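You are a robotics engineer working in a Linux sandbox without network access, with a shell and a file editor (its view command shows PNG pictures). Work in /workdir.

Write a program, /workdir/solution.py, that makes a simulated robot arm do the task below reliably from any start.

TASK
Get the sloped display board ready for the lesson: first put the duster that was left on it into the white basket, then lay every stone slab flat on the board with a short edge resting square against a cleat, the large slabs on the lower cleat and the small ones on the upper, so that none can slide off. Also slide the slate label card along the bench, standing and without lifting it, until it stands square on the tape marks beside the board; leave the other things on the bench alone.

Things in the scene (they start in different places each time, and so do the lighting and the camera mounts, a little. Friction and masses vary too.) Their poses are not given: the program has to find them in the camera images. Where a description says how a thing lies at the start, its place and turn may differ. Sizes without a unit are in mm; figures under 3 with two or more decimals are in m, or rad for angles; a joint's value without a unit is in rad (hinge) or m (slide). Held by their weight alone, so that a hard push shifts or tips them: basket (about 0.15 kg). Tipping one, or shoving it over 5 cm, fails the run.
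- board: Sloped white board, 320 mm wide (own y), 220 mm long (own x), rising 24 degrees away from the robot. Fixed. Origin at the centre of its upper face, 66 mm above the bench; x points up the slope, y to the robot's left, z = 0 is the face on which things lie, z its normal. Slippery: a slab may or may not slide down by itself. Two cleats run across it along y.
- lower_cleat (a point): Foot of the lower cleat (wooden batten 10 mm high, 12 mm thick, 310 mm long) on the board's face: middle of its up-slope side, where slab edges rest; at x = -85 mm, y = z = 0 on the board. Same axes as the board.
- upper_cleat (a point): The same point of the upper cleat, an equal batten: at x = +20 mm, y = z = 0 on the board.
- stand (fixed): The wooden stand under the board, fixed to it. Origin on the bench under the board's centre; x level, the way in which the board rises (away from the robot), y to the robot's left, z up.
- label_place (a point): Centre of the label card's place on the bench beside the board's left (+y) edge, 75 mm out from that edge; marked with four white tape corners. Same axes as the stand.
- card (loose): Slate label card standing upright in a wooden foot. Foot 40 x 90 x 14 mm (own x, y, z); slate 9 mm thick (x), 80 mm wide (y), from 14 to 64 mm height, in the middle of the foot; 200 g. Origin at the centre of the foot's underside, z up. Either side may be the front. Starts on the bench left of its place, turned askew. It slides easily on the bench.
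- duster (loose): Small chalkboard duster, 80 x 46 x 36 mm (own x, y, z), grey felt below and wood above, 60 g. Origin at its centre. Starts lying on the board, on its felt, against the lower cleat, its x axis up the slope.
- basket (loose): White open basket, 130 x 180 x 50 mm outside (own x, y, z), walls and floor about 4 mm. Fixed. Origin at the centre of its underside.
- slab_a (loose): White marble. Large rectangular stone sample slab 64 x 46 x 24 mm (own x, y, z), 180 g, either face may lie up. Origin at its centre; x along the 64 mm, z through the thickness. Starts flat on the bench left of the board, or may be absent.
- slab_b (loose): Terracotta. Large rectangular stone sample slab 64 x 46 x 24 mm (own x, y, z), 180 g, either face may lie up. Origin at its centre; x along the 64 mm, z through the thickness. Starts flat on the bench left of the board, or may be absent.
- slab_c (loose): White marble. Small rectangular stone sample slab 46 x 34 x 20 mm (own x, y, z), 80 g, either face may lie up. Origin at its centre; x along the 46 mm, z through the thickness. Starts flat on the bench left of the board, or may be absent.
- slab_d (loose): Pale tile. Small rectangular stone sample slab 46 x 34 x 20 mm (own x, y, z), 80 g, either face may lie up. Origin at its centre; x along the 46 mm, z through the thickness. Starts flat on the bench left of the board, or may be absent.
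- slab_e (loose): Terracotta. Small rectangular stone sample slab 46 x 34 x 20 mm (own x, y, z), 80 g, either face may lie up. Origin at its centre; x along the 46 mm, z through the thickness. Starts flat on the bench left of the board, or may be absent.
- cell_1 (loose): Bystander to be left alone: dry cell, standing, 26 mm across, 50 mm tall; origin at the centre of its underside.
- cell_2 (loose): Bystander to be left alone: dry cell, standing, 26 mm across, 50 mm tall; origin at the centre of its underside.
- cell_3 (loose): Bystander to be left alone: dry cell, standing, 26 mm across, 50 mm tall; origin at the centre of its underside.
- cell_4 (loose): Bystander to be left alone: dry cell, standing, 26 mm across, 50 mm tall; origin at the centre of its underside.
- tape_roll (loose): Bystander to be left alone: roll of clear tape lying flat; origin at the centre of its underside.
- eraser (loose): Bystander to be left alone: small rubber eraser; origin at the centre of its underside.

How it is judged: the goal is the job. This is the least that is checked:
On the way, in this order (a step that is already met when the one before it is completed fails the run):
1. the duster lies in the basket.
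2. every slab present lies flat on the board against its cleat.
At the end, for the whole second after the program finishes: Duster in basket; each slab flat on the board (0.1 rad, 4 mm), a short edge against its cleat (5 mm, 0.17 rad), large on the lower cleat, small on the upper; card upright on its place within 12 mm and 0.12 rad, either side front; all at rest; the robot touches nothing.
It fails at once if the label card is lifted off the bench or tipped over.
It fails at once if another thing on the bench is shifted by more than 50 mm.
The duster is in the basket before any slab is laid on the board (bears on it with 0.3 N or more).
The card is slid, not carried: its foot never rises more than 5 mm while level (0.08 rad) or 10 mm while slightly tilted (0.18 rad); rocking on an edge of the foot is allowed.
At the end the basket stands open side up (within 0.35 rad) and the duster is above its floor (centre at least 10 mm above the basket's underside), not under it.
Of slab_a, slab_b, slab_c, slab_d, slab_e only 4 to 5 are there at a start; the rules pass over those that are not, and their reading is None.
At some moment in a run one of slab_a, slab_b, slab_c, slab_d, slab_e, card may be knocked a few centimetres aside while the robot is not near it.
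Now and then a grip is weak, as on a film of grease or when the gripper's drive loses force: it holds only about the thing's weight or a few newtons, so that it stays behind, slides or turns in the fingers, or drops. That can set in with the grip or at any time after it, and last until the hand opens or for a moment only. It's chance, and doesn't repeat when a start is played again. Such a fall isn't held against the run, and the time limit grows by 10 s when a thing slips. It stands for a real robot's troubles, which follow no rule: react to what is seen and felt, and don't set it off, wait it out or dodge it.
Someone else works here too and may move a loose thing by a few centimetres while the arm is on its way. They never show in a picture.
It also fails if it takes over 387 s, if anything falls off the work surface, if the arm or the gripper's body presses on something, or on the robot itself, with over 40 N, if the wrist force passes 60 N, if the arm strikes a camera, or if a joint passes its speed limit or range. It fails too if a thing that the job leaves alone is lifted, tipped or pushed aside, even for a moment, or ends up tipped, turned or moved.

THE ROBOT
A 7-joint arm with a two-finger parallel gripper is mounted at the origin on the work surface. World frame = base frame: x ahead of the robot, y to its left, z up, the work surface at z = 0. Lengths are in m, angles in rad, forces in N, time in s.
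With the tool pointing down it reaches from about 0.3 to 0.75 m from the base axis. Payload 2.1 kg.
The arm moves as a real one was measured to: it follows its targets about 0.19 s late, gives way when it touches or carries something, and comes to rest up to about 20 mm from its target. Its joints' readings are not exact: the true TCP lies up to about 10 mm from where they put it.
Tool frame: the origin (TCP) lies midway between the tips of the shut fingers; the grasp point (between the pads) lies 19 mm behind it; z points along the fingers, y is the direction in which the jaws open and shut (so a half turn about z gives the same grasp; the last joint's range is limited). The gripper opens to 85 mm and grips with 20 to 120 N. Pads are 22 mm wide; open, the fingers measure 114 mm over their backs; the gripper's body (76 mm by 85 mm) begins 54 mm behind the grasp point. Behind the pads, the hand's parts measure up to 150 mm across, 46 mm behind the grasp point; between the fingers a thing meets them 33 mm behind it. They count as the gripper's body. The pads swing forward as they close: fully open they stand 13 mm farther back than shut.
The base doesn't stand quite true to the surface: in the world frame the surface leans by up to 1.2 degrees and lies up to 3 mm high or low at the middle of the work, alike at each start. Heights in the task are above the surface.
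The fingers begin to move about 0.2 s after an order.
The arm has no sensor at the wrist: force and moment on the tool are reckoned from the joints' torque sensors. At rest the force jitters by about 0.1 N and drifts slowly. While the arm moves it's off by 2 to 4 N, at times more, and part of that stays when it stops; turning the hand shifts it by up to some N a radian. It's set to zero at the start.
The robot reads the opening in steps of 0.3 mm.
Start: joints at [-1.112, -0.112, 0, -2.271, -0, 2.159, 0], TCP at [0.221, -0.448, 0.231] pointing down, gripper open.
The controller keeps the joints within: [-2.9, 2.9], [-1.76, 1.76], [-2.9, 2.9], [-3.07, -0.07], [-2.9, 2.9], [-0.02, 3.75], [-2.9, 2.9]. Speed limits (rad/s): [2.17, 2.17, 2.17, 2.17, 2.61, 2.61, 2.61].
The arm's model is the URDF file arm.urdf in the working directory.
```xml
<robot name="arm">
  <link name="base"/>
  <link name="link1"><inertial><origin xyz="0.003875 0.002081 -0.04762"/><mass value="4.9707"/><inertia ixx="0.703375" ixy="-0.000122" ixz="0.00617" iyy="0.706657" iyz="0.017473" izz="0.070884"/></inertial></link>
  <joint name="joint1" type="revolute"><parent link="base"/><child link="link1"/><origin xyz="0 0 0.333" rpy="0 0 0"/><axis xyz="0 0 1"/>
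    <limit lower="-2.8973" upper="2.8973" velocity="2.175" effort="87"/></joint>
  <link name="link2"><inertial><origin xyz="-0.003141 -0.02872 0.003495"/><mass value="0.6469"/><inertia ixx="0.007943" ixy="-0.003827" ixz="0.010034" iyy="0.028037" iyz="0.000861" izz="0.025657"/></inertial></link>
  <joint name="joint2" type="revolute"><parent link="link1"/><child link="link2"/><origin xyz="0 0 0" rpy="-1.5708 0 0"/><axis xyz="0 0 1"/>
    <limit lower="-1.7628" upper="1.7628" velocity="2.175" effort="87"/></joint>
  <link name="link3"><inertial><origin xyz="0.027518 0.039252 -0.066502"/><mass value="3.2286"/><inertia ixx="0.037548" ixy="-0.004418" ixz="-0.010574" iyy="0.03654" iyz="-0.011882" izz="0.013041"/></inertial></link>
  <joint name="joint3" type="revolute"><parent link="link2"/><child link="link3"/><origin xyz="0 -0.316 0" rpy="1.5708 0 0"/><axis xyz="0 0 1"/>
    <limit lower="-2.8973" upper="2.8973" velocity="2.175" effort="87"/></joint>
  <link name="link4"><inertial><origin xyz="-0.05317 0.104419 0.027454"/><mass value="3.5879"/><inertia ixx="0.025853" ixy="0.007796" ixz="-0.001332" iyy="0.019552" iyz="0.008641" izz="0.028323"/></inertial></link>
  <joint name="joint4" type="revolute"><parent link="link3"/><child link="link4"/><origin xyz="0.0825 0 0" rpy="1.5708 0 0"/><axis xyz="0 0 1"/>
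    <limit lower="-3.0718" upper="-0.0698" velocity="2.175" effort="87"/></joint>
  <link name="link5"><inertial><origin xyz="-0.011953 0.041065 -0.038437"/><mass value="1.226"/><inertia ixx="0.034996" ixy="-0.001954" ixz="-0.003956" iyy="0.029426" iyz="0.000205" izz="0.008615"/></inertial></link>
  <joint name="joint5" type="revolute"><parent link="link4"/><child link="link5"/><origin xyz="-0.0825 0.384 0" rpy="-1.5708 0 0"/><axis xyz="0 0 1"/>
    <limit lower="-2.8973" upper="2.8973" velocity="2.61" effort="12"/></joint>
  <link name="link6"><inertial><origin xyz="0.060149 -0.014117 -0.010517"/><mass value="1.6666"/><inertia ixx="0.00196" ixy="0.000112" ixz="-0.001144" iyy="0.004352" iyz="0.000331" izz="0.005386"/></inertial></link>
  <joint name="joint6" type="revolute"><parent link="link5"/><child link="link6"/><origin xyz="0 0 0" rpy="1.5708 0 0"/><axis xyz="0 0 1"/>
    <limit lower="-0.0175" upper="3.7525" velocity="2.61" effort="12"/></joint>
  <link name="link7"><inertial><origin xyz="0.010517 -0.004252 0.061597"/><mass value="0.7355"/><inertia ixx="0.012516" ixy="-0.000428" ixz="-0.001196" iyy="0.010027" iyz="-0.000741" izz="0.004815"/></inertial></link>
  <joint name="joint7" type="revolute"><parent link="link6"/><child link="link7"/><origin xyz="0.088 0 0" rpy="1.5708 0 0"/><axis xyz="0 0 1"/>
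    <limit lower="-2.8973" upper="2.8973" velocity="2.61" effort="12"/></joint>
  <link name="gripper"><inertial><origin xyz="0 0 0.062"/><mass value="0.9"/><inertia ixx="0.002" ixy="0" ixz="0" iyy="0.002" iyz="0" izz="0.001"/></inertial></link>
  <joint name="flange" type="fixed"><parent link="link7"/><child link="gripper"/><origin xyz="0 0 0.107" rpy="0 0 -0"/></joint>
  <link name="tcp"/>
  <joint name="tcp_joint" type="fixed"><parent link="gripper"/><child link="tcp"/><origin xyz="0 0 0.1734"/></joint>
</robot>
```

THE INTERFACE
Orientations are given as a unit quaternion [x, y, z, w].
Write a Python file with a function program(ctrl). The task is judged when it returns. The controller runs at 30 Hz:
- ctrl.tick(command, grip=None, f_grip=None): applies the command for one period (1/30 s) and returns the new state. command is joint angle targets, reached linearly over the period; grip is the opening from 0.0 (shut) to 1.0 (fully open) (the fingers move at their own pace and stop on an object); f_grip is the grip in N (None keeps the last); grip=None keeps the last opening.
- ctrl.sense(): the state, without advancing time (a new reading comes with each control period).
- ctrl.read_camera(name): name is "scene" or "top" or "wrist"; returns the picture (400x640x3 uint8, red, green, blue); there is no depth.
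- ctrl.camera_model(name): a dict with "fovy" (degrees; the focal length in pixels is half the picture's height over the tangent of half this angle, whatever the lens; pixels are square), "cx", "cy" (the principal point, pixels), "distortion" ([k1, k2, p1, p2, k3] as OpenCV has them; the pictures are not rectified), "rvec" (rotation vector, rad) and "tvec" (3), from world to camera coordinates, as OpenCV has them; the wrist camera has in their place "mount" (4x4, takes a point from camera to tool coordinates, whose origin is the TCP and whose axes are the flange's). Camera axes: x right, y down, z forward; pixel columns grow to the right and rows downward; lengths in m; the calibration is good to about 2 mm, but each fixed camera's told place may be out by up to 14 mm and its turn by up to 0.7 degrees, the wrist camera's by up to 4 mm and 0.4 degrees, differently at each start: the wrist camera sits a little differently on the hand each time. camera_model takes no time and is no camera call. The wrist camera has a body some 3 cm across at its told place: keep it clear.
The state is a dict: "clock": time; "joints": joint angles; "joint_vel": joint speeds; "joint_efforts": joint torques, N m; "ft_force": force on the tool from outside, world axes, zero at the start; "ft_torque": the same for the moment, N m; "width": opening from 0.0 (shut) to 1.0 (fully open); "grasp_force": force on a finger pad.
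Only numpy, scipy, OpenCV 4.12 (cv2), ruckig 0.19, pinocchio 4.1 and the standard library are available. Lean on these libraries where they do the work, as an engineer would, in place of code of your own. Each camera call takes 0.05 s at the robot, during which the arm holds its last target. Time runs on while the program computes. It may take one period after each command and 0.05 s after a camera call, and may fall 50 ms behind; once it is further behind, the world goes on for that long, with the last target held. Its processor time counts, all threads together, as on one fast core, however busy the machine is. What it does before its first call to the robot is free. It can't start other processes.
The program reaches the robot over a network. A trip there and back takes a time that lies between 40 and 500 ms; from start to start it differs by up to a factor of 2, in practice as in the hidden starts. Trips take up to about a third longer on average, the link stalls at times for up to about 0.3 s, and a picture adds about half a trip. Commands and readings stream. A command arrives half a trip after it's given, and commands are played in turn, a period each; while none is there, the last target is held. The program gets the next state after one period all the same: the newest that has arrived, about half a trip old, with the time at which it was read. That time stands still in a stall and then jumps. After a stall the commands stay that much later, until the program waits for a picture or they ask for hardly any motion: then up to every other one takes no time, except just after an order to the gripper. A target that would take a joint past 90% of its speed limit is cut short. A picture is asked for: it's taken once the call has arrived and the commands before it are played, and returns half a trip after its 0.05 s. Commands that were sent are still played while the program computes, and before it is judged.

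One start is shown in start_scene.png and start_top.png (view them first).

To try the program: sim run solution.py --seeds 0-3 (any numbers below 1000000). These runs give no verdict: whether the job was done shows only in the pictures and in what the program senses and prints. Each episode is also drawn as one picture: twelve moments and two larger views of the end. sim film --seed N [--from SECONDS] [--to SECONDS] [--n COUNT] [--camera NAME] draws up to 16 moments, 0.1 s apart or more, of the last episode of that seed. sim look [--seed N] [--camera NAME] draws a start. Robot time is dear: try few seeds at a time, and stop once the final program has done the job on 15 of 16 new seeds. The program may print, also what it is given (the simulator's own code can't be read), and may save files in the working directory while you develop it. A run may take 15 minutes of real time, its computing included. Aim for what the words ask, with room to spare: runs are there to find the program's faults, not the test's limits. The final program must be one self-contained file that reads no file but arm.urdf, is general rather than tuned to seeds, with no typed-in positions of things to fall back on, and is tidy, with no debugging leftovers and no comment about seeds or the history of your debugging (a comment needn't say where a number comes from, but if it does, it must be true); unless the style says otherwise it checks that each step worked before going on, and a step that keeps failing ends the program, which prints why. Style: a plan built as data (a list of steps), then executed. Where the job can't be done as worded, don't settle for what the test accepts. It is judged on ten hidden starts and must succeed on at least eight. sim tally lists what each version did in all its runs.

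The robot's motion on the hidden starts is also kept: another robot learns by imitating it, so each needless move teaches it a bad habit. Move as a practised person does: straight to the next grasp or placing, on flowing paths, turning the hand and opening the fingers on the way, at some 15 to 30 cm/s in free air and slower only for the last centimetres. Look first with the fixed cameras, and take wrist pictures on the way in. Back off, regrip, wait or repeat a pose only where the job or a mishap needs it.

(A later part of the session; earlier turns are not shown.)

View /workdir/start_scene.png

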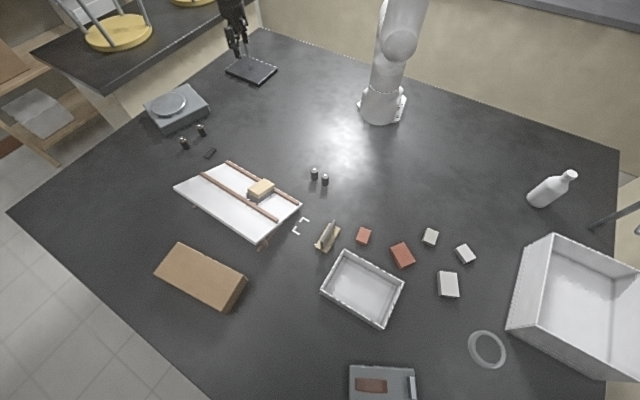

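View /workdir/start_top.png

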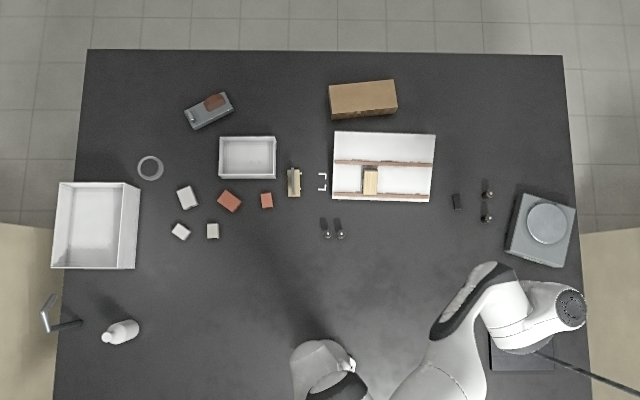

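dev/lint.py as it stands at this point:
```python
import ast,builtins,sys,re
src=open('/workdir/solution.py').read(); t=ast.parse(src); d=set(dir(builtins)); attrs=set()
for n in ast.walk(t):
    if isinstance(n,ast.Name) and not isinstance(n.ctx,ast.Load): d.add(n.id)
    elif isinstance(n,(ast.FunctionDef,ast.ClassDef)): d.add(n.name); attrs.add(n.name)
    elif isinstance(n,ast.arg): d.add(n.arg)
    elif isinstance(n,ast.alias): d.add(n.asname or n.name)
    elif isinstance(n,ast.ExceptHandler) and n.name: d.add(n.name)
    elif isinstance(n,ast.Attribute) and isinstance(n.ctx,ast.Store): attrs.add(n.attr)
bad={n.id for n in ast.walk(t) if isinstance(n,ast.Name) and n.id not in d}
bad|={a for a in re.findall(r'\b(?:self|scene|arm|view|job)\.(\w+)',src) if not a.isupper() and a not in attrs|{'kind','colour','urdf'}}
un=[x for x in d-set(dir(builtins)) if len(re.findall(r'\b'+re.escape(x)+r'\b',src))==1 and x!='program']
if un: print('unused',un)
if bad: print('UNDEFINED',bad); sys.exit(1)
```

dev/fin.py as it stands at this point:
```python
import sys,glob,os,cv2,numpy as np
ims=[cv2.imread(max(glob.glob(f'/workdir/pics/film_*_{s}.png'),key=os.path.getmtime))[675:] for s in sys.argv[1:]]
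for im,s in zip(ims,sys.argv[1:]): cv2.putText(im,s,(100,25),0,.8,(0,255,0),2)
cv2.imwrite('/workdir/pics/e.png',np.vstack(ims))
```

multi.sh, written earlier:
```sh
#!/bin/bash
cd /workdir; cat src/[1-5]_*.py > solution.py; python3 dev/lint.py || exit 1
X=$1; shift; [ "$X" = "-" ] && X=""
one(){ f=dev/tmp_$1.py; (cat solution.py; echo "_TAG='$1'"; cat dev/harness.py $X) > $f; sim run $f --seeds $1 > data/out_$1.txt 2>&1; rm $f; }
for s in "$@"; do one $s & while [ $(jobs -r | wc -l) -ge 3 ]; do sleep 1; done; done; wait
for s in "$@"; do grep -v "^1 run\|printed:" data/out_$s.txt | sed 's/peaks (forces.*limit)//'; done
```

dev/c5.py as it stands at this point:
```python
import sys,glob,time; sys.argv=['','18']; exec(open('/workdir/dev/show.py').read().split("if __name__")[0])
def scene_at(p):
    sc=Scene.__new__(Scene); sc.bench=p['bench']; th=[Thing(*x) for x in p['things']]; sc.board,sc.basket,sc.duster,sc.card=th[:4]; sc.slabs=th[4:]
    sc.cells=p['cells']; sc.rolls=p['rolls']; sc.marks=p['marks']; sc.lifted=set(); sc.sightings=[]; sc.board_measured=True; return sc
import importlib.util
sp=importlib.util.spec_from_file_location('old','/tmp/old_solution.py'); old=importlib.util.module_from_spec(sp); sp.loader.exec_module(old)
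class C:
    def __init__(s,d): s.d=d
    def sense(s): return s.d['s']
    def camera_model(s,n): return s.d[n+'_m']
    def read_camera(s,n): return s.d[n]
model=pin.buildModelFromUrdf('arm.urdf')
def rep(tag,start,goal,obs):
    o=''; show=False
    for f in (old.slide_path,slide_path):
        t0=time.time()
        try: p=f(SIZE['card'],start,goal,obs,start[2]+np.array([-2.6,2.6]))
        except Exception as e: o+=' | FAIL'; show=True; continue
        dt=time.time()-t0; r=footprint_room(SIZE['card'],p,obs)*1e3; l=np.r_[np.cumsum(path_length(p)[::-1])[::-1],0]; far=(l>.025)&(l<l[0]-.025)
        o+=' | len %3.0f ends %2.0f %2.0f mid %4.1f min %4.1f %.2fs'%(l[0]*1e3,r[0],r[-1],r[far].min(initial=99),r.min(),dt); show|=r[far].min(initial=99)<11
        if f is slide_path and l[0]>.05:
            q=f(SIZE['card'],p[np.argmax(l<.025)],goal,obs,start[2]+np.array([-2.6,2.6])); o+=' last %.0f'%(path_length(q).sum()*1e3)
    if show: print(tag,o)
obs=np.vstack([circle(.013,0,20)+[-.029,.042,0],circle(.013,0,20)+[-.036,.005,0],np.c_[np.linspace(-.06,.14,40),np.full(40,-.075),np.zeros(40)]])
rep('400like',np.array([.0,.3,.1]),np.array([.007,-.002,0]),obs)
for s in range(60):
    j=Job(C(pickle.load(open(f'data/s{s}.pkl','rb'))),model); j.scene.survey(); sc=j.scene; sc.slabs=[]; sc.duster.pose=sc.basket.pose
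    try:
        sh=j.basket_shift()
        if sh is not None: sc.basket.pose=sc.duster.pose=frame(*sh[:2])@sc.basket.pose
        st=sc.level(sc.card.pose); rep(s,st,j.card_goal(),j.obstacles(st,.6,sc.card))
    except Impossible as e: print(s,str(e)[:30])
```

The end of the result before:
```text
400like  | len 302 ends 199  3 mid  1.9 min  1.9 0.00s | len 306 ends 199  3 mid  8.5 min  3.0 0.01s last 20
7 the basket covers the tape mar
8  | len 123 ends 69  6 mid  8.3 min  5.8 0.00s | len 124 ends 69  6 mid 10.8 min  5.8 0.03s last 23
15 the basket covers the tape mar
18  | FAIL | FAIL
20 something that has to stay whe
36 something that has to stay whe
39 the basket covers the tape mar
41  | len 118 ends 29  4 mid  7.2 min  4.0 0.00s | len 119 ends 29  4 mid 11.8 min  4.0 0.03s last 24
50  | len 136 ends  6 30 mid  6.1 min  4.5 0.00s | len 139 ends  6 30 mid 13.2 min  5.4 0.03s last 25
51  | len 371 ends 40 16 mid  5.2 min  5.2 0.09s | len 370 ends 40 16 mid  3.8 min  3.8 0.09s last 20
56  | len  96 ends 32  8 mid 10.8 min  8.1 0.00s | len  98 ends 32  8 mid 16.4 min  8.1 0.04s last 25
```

```bash
cd /workdir; sed '/^obs=/,$d' dev/c5.py > dev/c6.py; cat >> dev/c6.py <<'E'
ims=[]
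for s in (18,51,31):
    j=Job(C(pickle.load(open(f'data/s{s}.pkl','rb'))),model); j.scene.survey(); sc=j.scene; sc.slabs=[]; sc.duster.pose=sc.basket.pose
    sh=j.basket_shift()
    if sh is not None: sc.basket.pose=sc.duster.pose=frame(*sh[:2])@sc.basket.pose
    st=sc.level(sc.card.pose); g=j.card_goal(); obs=j.obstacles(st,.6,sc.card); print(s,sh,footprint_room(SIZE['card'],np.array([st,g]),obs)*1e3,(g-sc.level(sc.place))*1e3)
    im=np.zeros((600,600,3),np.uint8); px=lambda P:np.c_[300-(P[:,1]-g[1])*1100,200-(P[:,0]-g[0])*1100].astype(np.int32)
    for q in px(obs): cv2.circle(im,tuple(map(int,q)),1,(255,255,255),-1)
    try: P=slide_path(SIZE['card'],st,g,obs,st[2]+np.array([-2.6,2.6]))[::11]
    except StepFailed: P=[st,g]
    for r in P: cv2.polylines(im,[px(apply(upright(*r),[[.02,.045,0],[.02,-.045,0],[-.02,-.045,0],[-.02,.045,0]]))],True,(0,255,0))
    ims.append(im)
cv2.imwrite('pics/a.png',np.hstack(ims))
E
python3 dev/c6.py
```

View /workdir/pics/a.png

```text
18 [-0.  0.  0.] [37.1  7.6] [0. 0. 0.]
51 None [39.8 16.5] [0. 0. 0.]
31 None [32.3 30. ] [0. 0. 0.]
```

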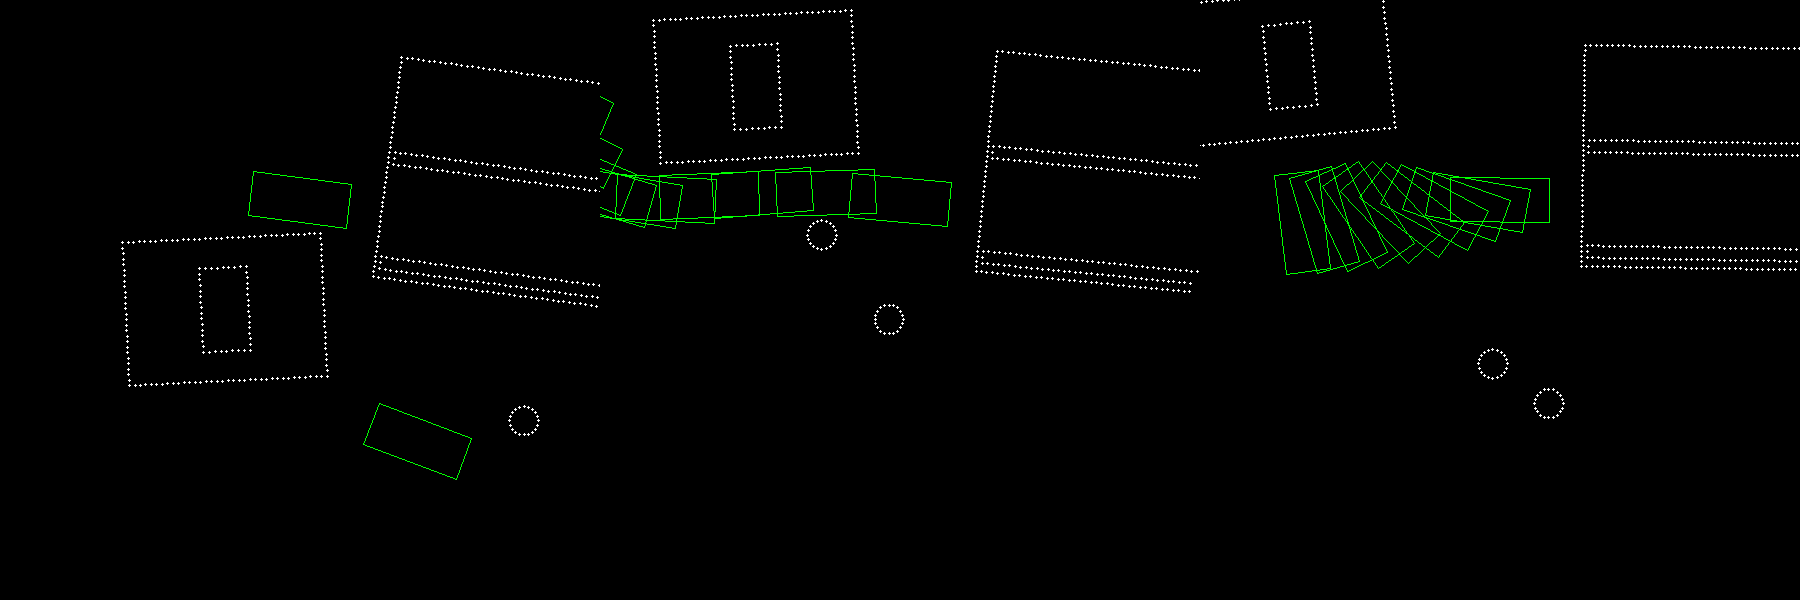

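```bash
cd /workdir; dev/multi.sh dev/cell.py 400 51; sim tally | tail -3
```

```text
seed 400: ran (77.55 s, 1.42 s of it while the program computed)
  : {'wrist_N': 18.05, 'joint_speed': 0.53}; upsets: ['slab_c knocked at 52.3 s']
    71.4   release card 0.033 [np.float64(20.5), np.float64(18.0), np.float64(8.6)]
    71.4 The card is 7 mm off its marks, to keep clear of a thing that stands there.
    73.5   slabs (-0.0 -52 -0.00) (-0.0 50 -0.00) (0.1 -1 0.00) (0.0 -87 -0.01)
    73.5   card [ 6.4 -2.  -1.6] -0.0241070399327441
    73.5 The board is ready.
seed 400 drawn, picture: /workdir/pics/film_148_400.png
seed 51: ran (87.19 s, 1.57 s of it while the program computed)
  : {'wrist_N': 15.57, 'joint_speed': 0.48}; upsets: ['slab_d knocked at 52.2 s']
    55.5   held changed large [ 4.3  0.  -3.9] -0.11
    81.0   release card 0.033 [np.float64(38.2), np.float64(36.9), np.float64(33.4)]
    83.2   slabs (-0.5 -53 -0.00) (-0.5 50 0.00) (-0.2 -86 -0.02) (-0.4 -4 -0.00) (-0.2 84 0.01)
    83.2   card [-1.1 -0.9 -1.4] 0.000342011627916472
    83.2 The board is ready.
seed 51 drawn, picture: /workdir/pics/film_147_51.png
version 56, dev/tmp_400.py: 1 runs, on seeds 400; peak wrist force 18 N, highest fall 0 mm, largest shift of a thing to be left alone 0 mm
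version 57, dev/tmp_51.py: 1 runs, on seeds 51; peak wrist force 16 N, highest fall 2 mm, largest shift of a thing to be left alone 0 mm
The program as it stands hasn't run.
```

```bash
cd /workdir; cat src/[1-5]_*.py > solution.py; python3 dev/lint.py; awk 'length>120{print FNR": "length}' solution.py; md5sum solution.py; sim run solution.py --seeds 500-503 2>&1 | sed 's/peaks (forces.*limit)//' | grep -v drawn; python3 dev/fin.py 500 501 502 503; sim tally | tail -1
```

View /workdir/pics/e.png

```text
ecc23f70ac518999c3edbf5dd1b567ae  solution.py
seed 500: ran (69.1 s, 1.4 s of it while the program computed)
  : {'wrist_N': 13.58, 'joint_speed': 0.54}; upsets: ['basket was moved 22 mm at 8.3 s']
  printed:
    The board is ready.
seed 501: ran (73.93 s, 1.3 s of it while the program computed)
  : {'wrist_N': 16.55, 'joint_speed': 0.55}; upsets: ['card knocked at 11.4 s']
  printed:
    The board is ready.
seed 502: ran (78.53 s, 2.12 s of it while the program computed)
  : {'wrist_N': 12.29, 'joint_speed': 0.57}; upsets: ['basket was moved 20 mm at 7.8 s', 'slab_b knocked at 47.4 s']
  printed:
    The board is ready.
seed 503: ran (67.56 s, 0.85 s of it while the program computed)
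  : {'wrist_N': 13.22, 'joint_speed': 0.57}; upsets: ['slab_d knocked at 47.1 s']
  printed:
    The board is ready.
4 run
version 58, solution.py as it stands: 4 runs, on seeds 500-503; peak wrist force 17 N, highest fall 1 mm, largest shift of a thing to be left alone 0 mm
```

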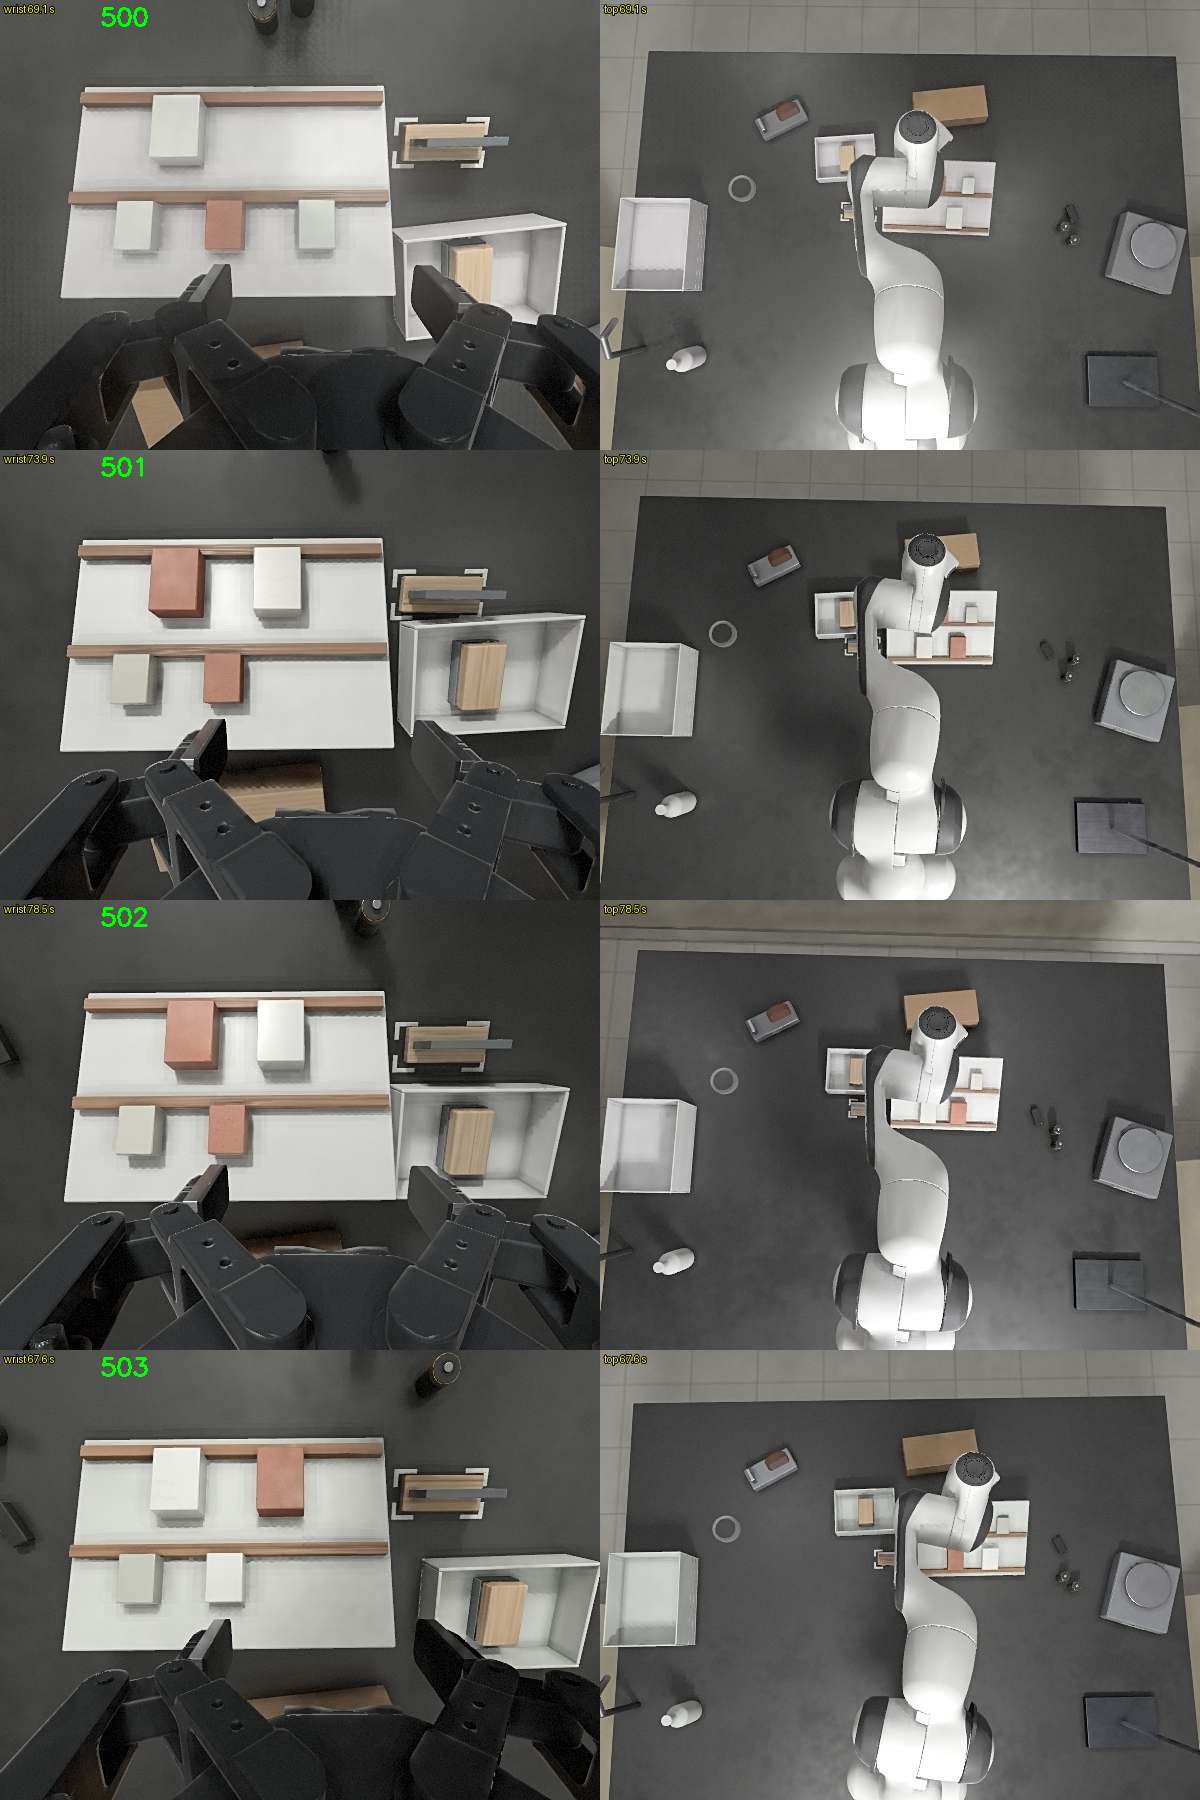

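```bash
cd /workdir; sim run solution.py --seeds 504-507 2>&1 | sed 's/peaks (forces.*limit)//' | grep -v drawn; python3 dev/fin.py 504 505 506 507; sim tally | tail -1
```

View /workdir/pics/e.png

```text
seed 504: ran (90.23 s, 1.23 s of it while the program computed)
  : {'wrist_N': 14.97, 'joint_speed': 0.57}; upsets: ['slab_a knocked at 45.1 s']
  printed:
    The board is ready.
seed 505: ran (70.44 s, 0.88 s of it while the program computed)
  : {'wrist_N': 14.68, 'joint_speed': 0.57}; upsets: ['card knocked at 22.8 s']
  printed:
    The board is ready.
seed 506: ran (86.96 s, 1.34 s of it while the program computed)
  : {'wrist_N': 12.51, 'joint_speed': 0.57}; upsets: ['basket was moved 34 mm at 7.2 s', 'card knocked at 29.8 s']
  printed:
    The board is ready.
seed 507: ran (66.47 s, 0.89 s of it while the program computed)
  : {'wrist_N': 28.59, 'joint_speed': 0.58}; upsets: ['slab_e knocked at 13.0 s']
  printed:
    Trying to lay a large pale slab: the hand met resistance.
    Trying to lay a large pale slab: the hand met resistance.
    Stopped: something that has to stay where it is stands on the tape marks.
4 run
version 58, solution.py as it stands: 8 runs, on seeds 500-507; peak wrist force 29 N, highest fall 1 mm, largest shift of a thing to be left alone 0 mm
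```

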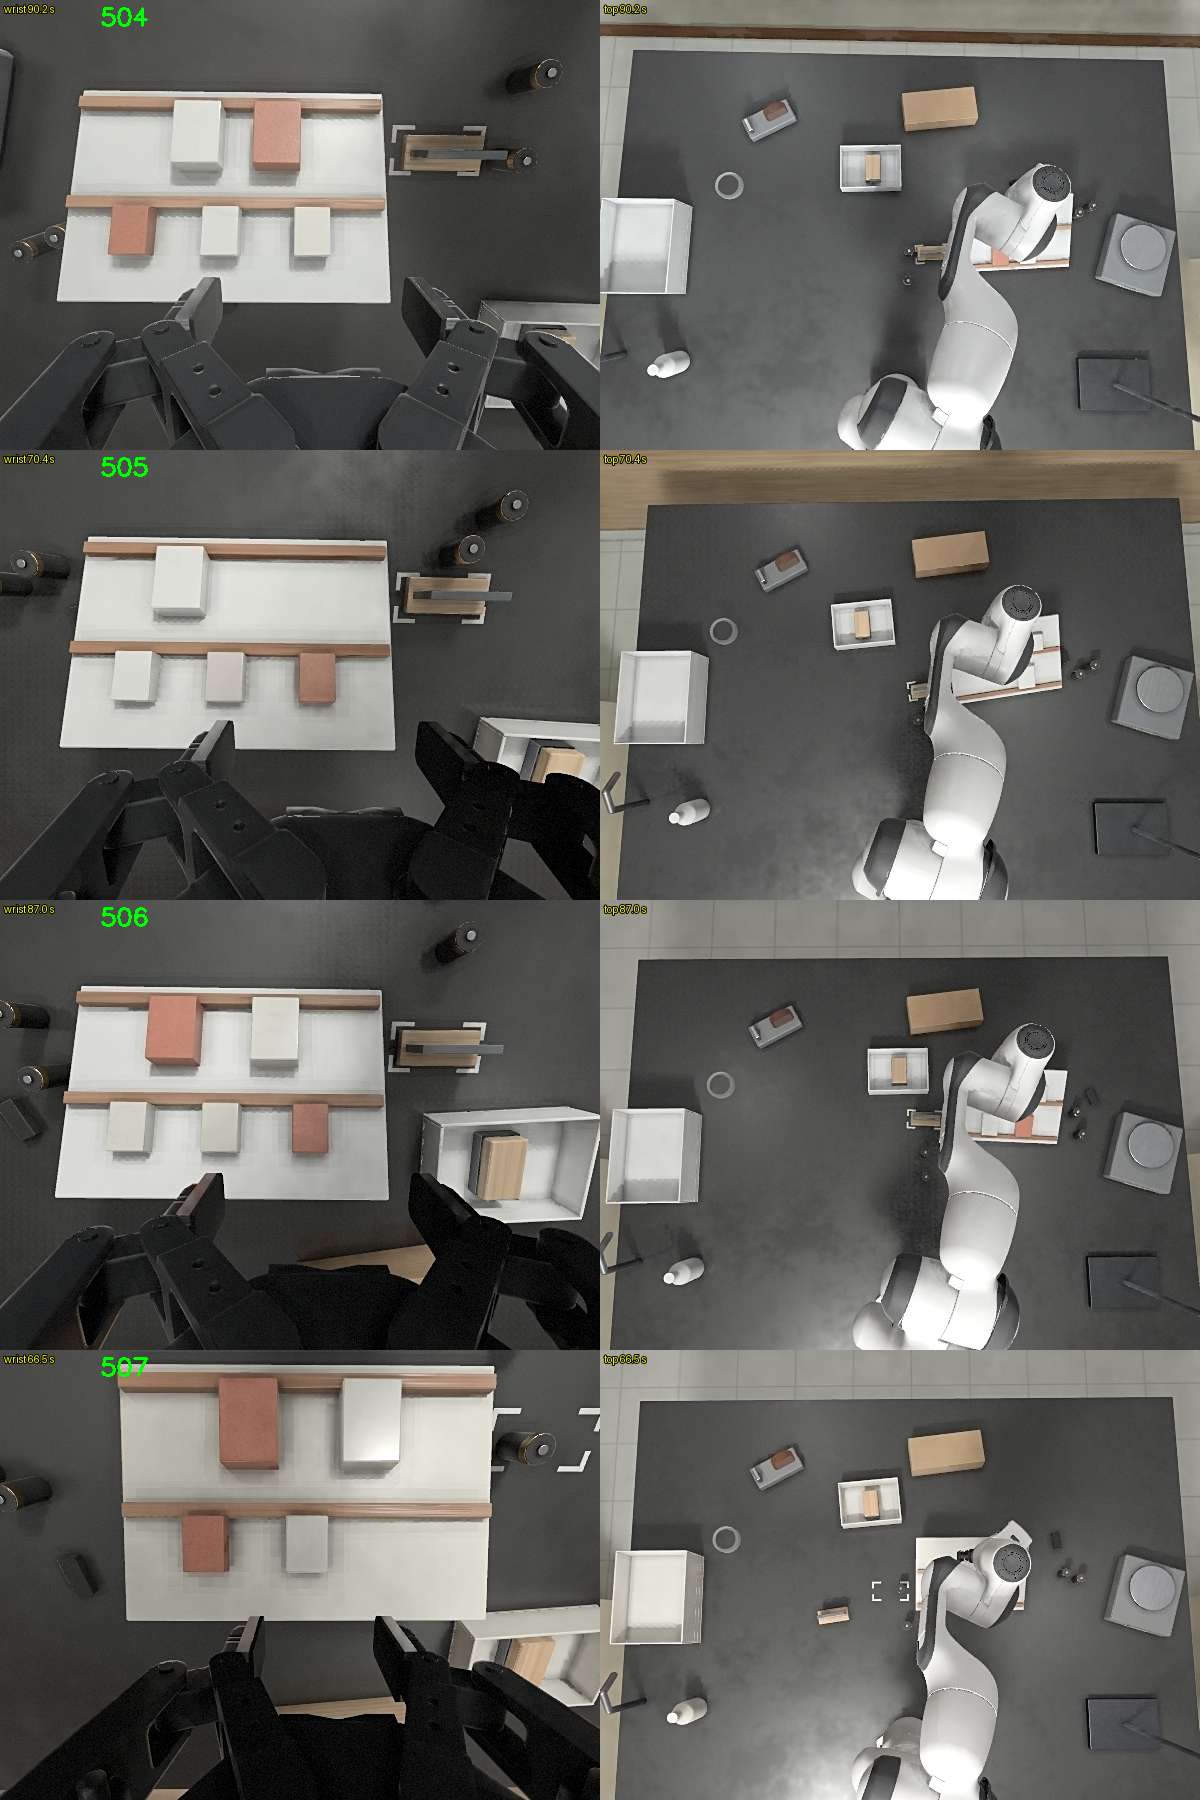

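```bash
cd /workdir; dev/multi.sh - 507; python3 dev/show.py 507 "range(6,15)" | cut -c1-260
```

View /workdir/pics/v0.png

```text
seed 507: ran (64.23 s, 0.67 s of it while the program computed)
  : {'wrist_N': 20.09, 'joint_speed': 0.58}; upsets: ['slab_e knocked at 13.0 s']
    59.2 Stopped: something that has to stay where it is stands on the tape marks.
seed 507 drawn, picture: /workdir/pics/film_157_507.png
6 22.4 err [-1.1  2.2 -2.1]  large:0.94[ 1.2  0.1 -0. ]p-0.00
7 25.8 err [-0.3  2.3 -1.4]  small:1.00[-0.5 -2.2  2.4]p-0.00 card:0.88[-6.8  0.6 -1.7]p-0.00
8 27.4 err [-1.4 -1.8  0.2]  small:1.00[-0.2  0.4  0.4]p-0.00 card:0.89[ 1.3  4.1 -1.8]p0.00 card:0.61[-7.1  6.6 -4.5]p-0.00 card:0.58[-3.2 -8.1 -2.5]p0.00 card:0.47[-6.  -2.3  0.7]p0.00
9 32.7 err [-2.4 -1.1 -2.5]  small:0.93[ 1.5  0.  -0.3]p0.00 board:0.94[-0.8 -0.7 -0.2]p0.00 large:0.93[-1.9  1.1 -1.3]p-0.00
10 35.5 err [-1.8  0.3 -2.6]  small:0.88[ 2.1 -1.1  0.4]p-0.00
11 39.4 err [ 0.7 -0.7 -1.6]  small:1.00[ 2.1 -1.6  1.1]p-0.00 large:1.00[-0.9 -2.5  1.1]p0.00
12 44.8 err [-3.2  0.3 -3.9]  large:0.92[ 0.2 -0.   0. ]p-0.00 board:0.98[-0.5 -1.3 -1.7]p-0.00 large:0.99[ 0.1 -1.   0.1]p-0.00
13 47.6 err [-2.6  0.9 -0.4]  large:0.80[ 1.8 -0.4  0.8]p-0.00
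14 51.3 err [ 1.1  3.6 -0.6]  small:1.00[ 0.8 -0.8  1.7]p-0.00
calib [ 3.2  2.   2.3 -4.  27.  -4.4 11.6 -0.4 -0.8 -1.2  0.3  3.1  1.8  8.8 -2.2 -1.8  2.9  3.4 -1.2 -1.2  4.4 13.5]
```

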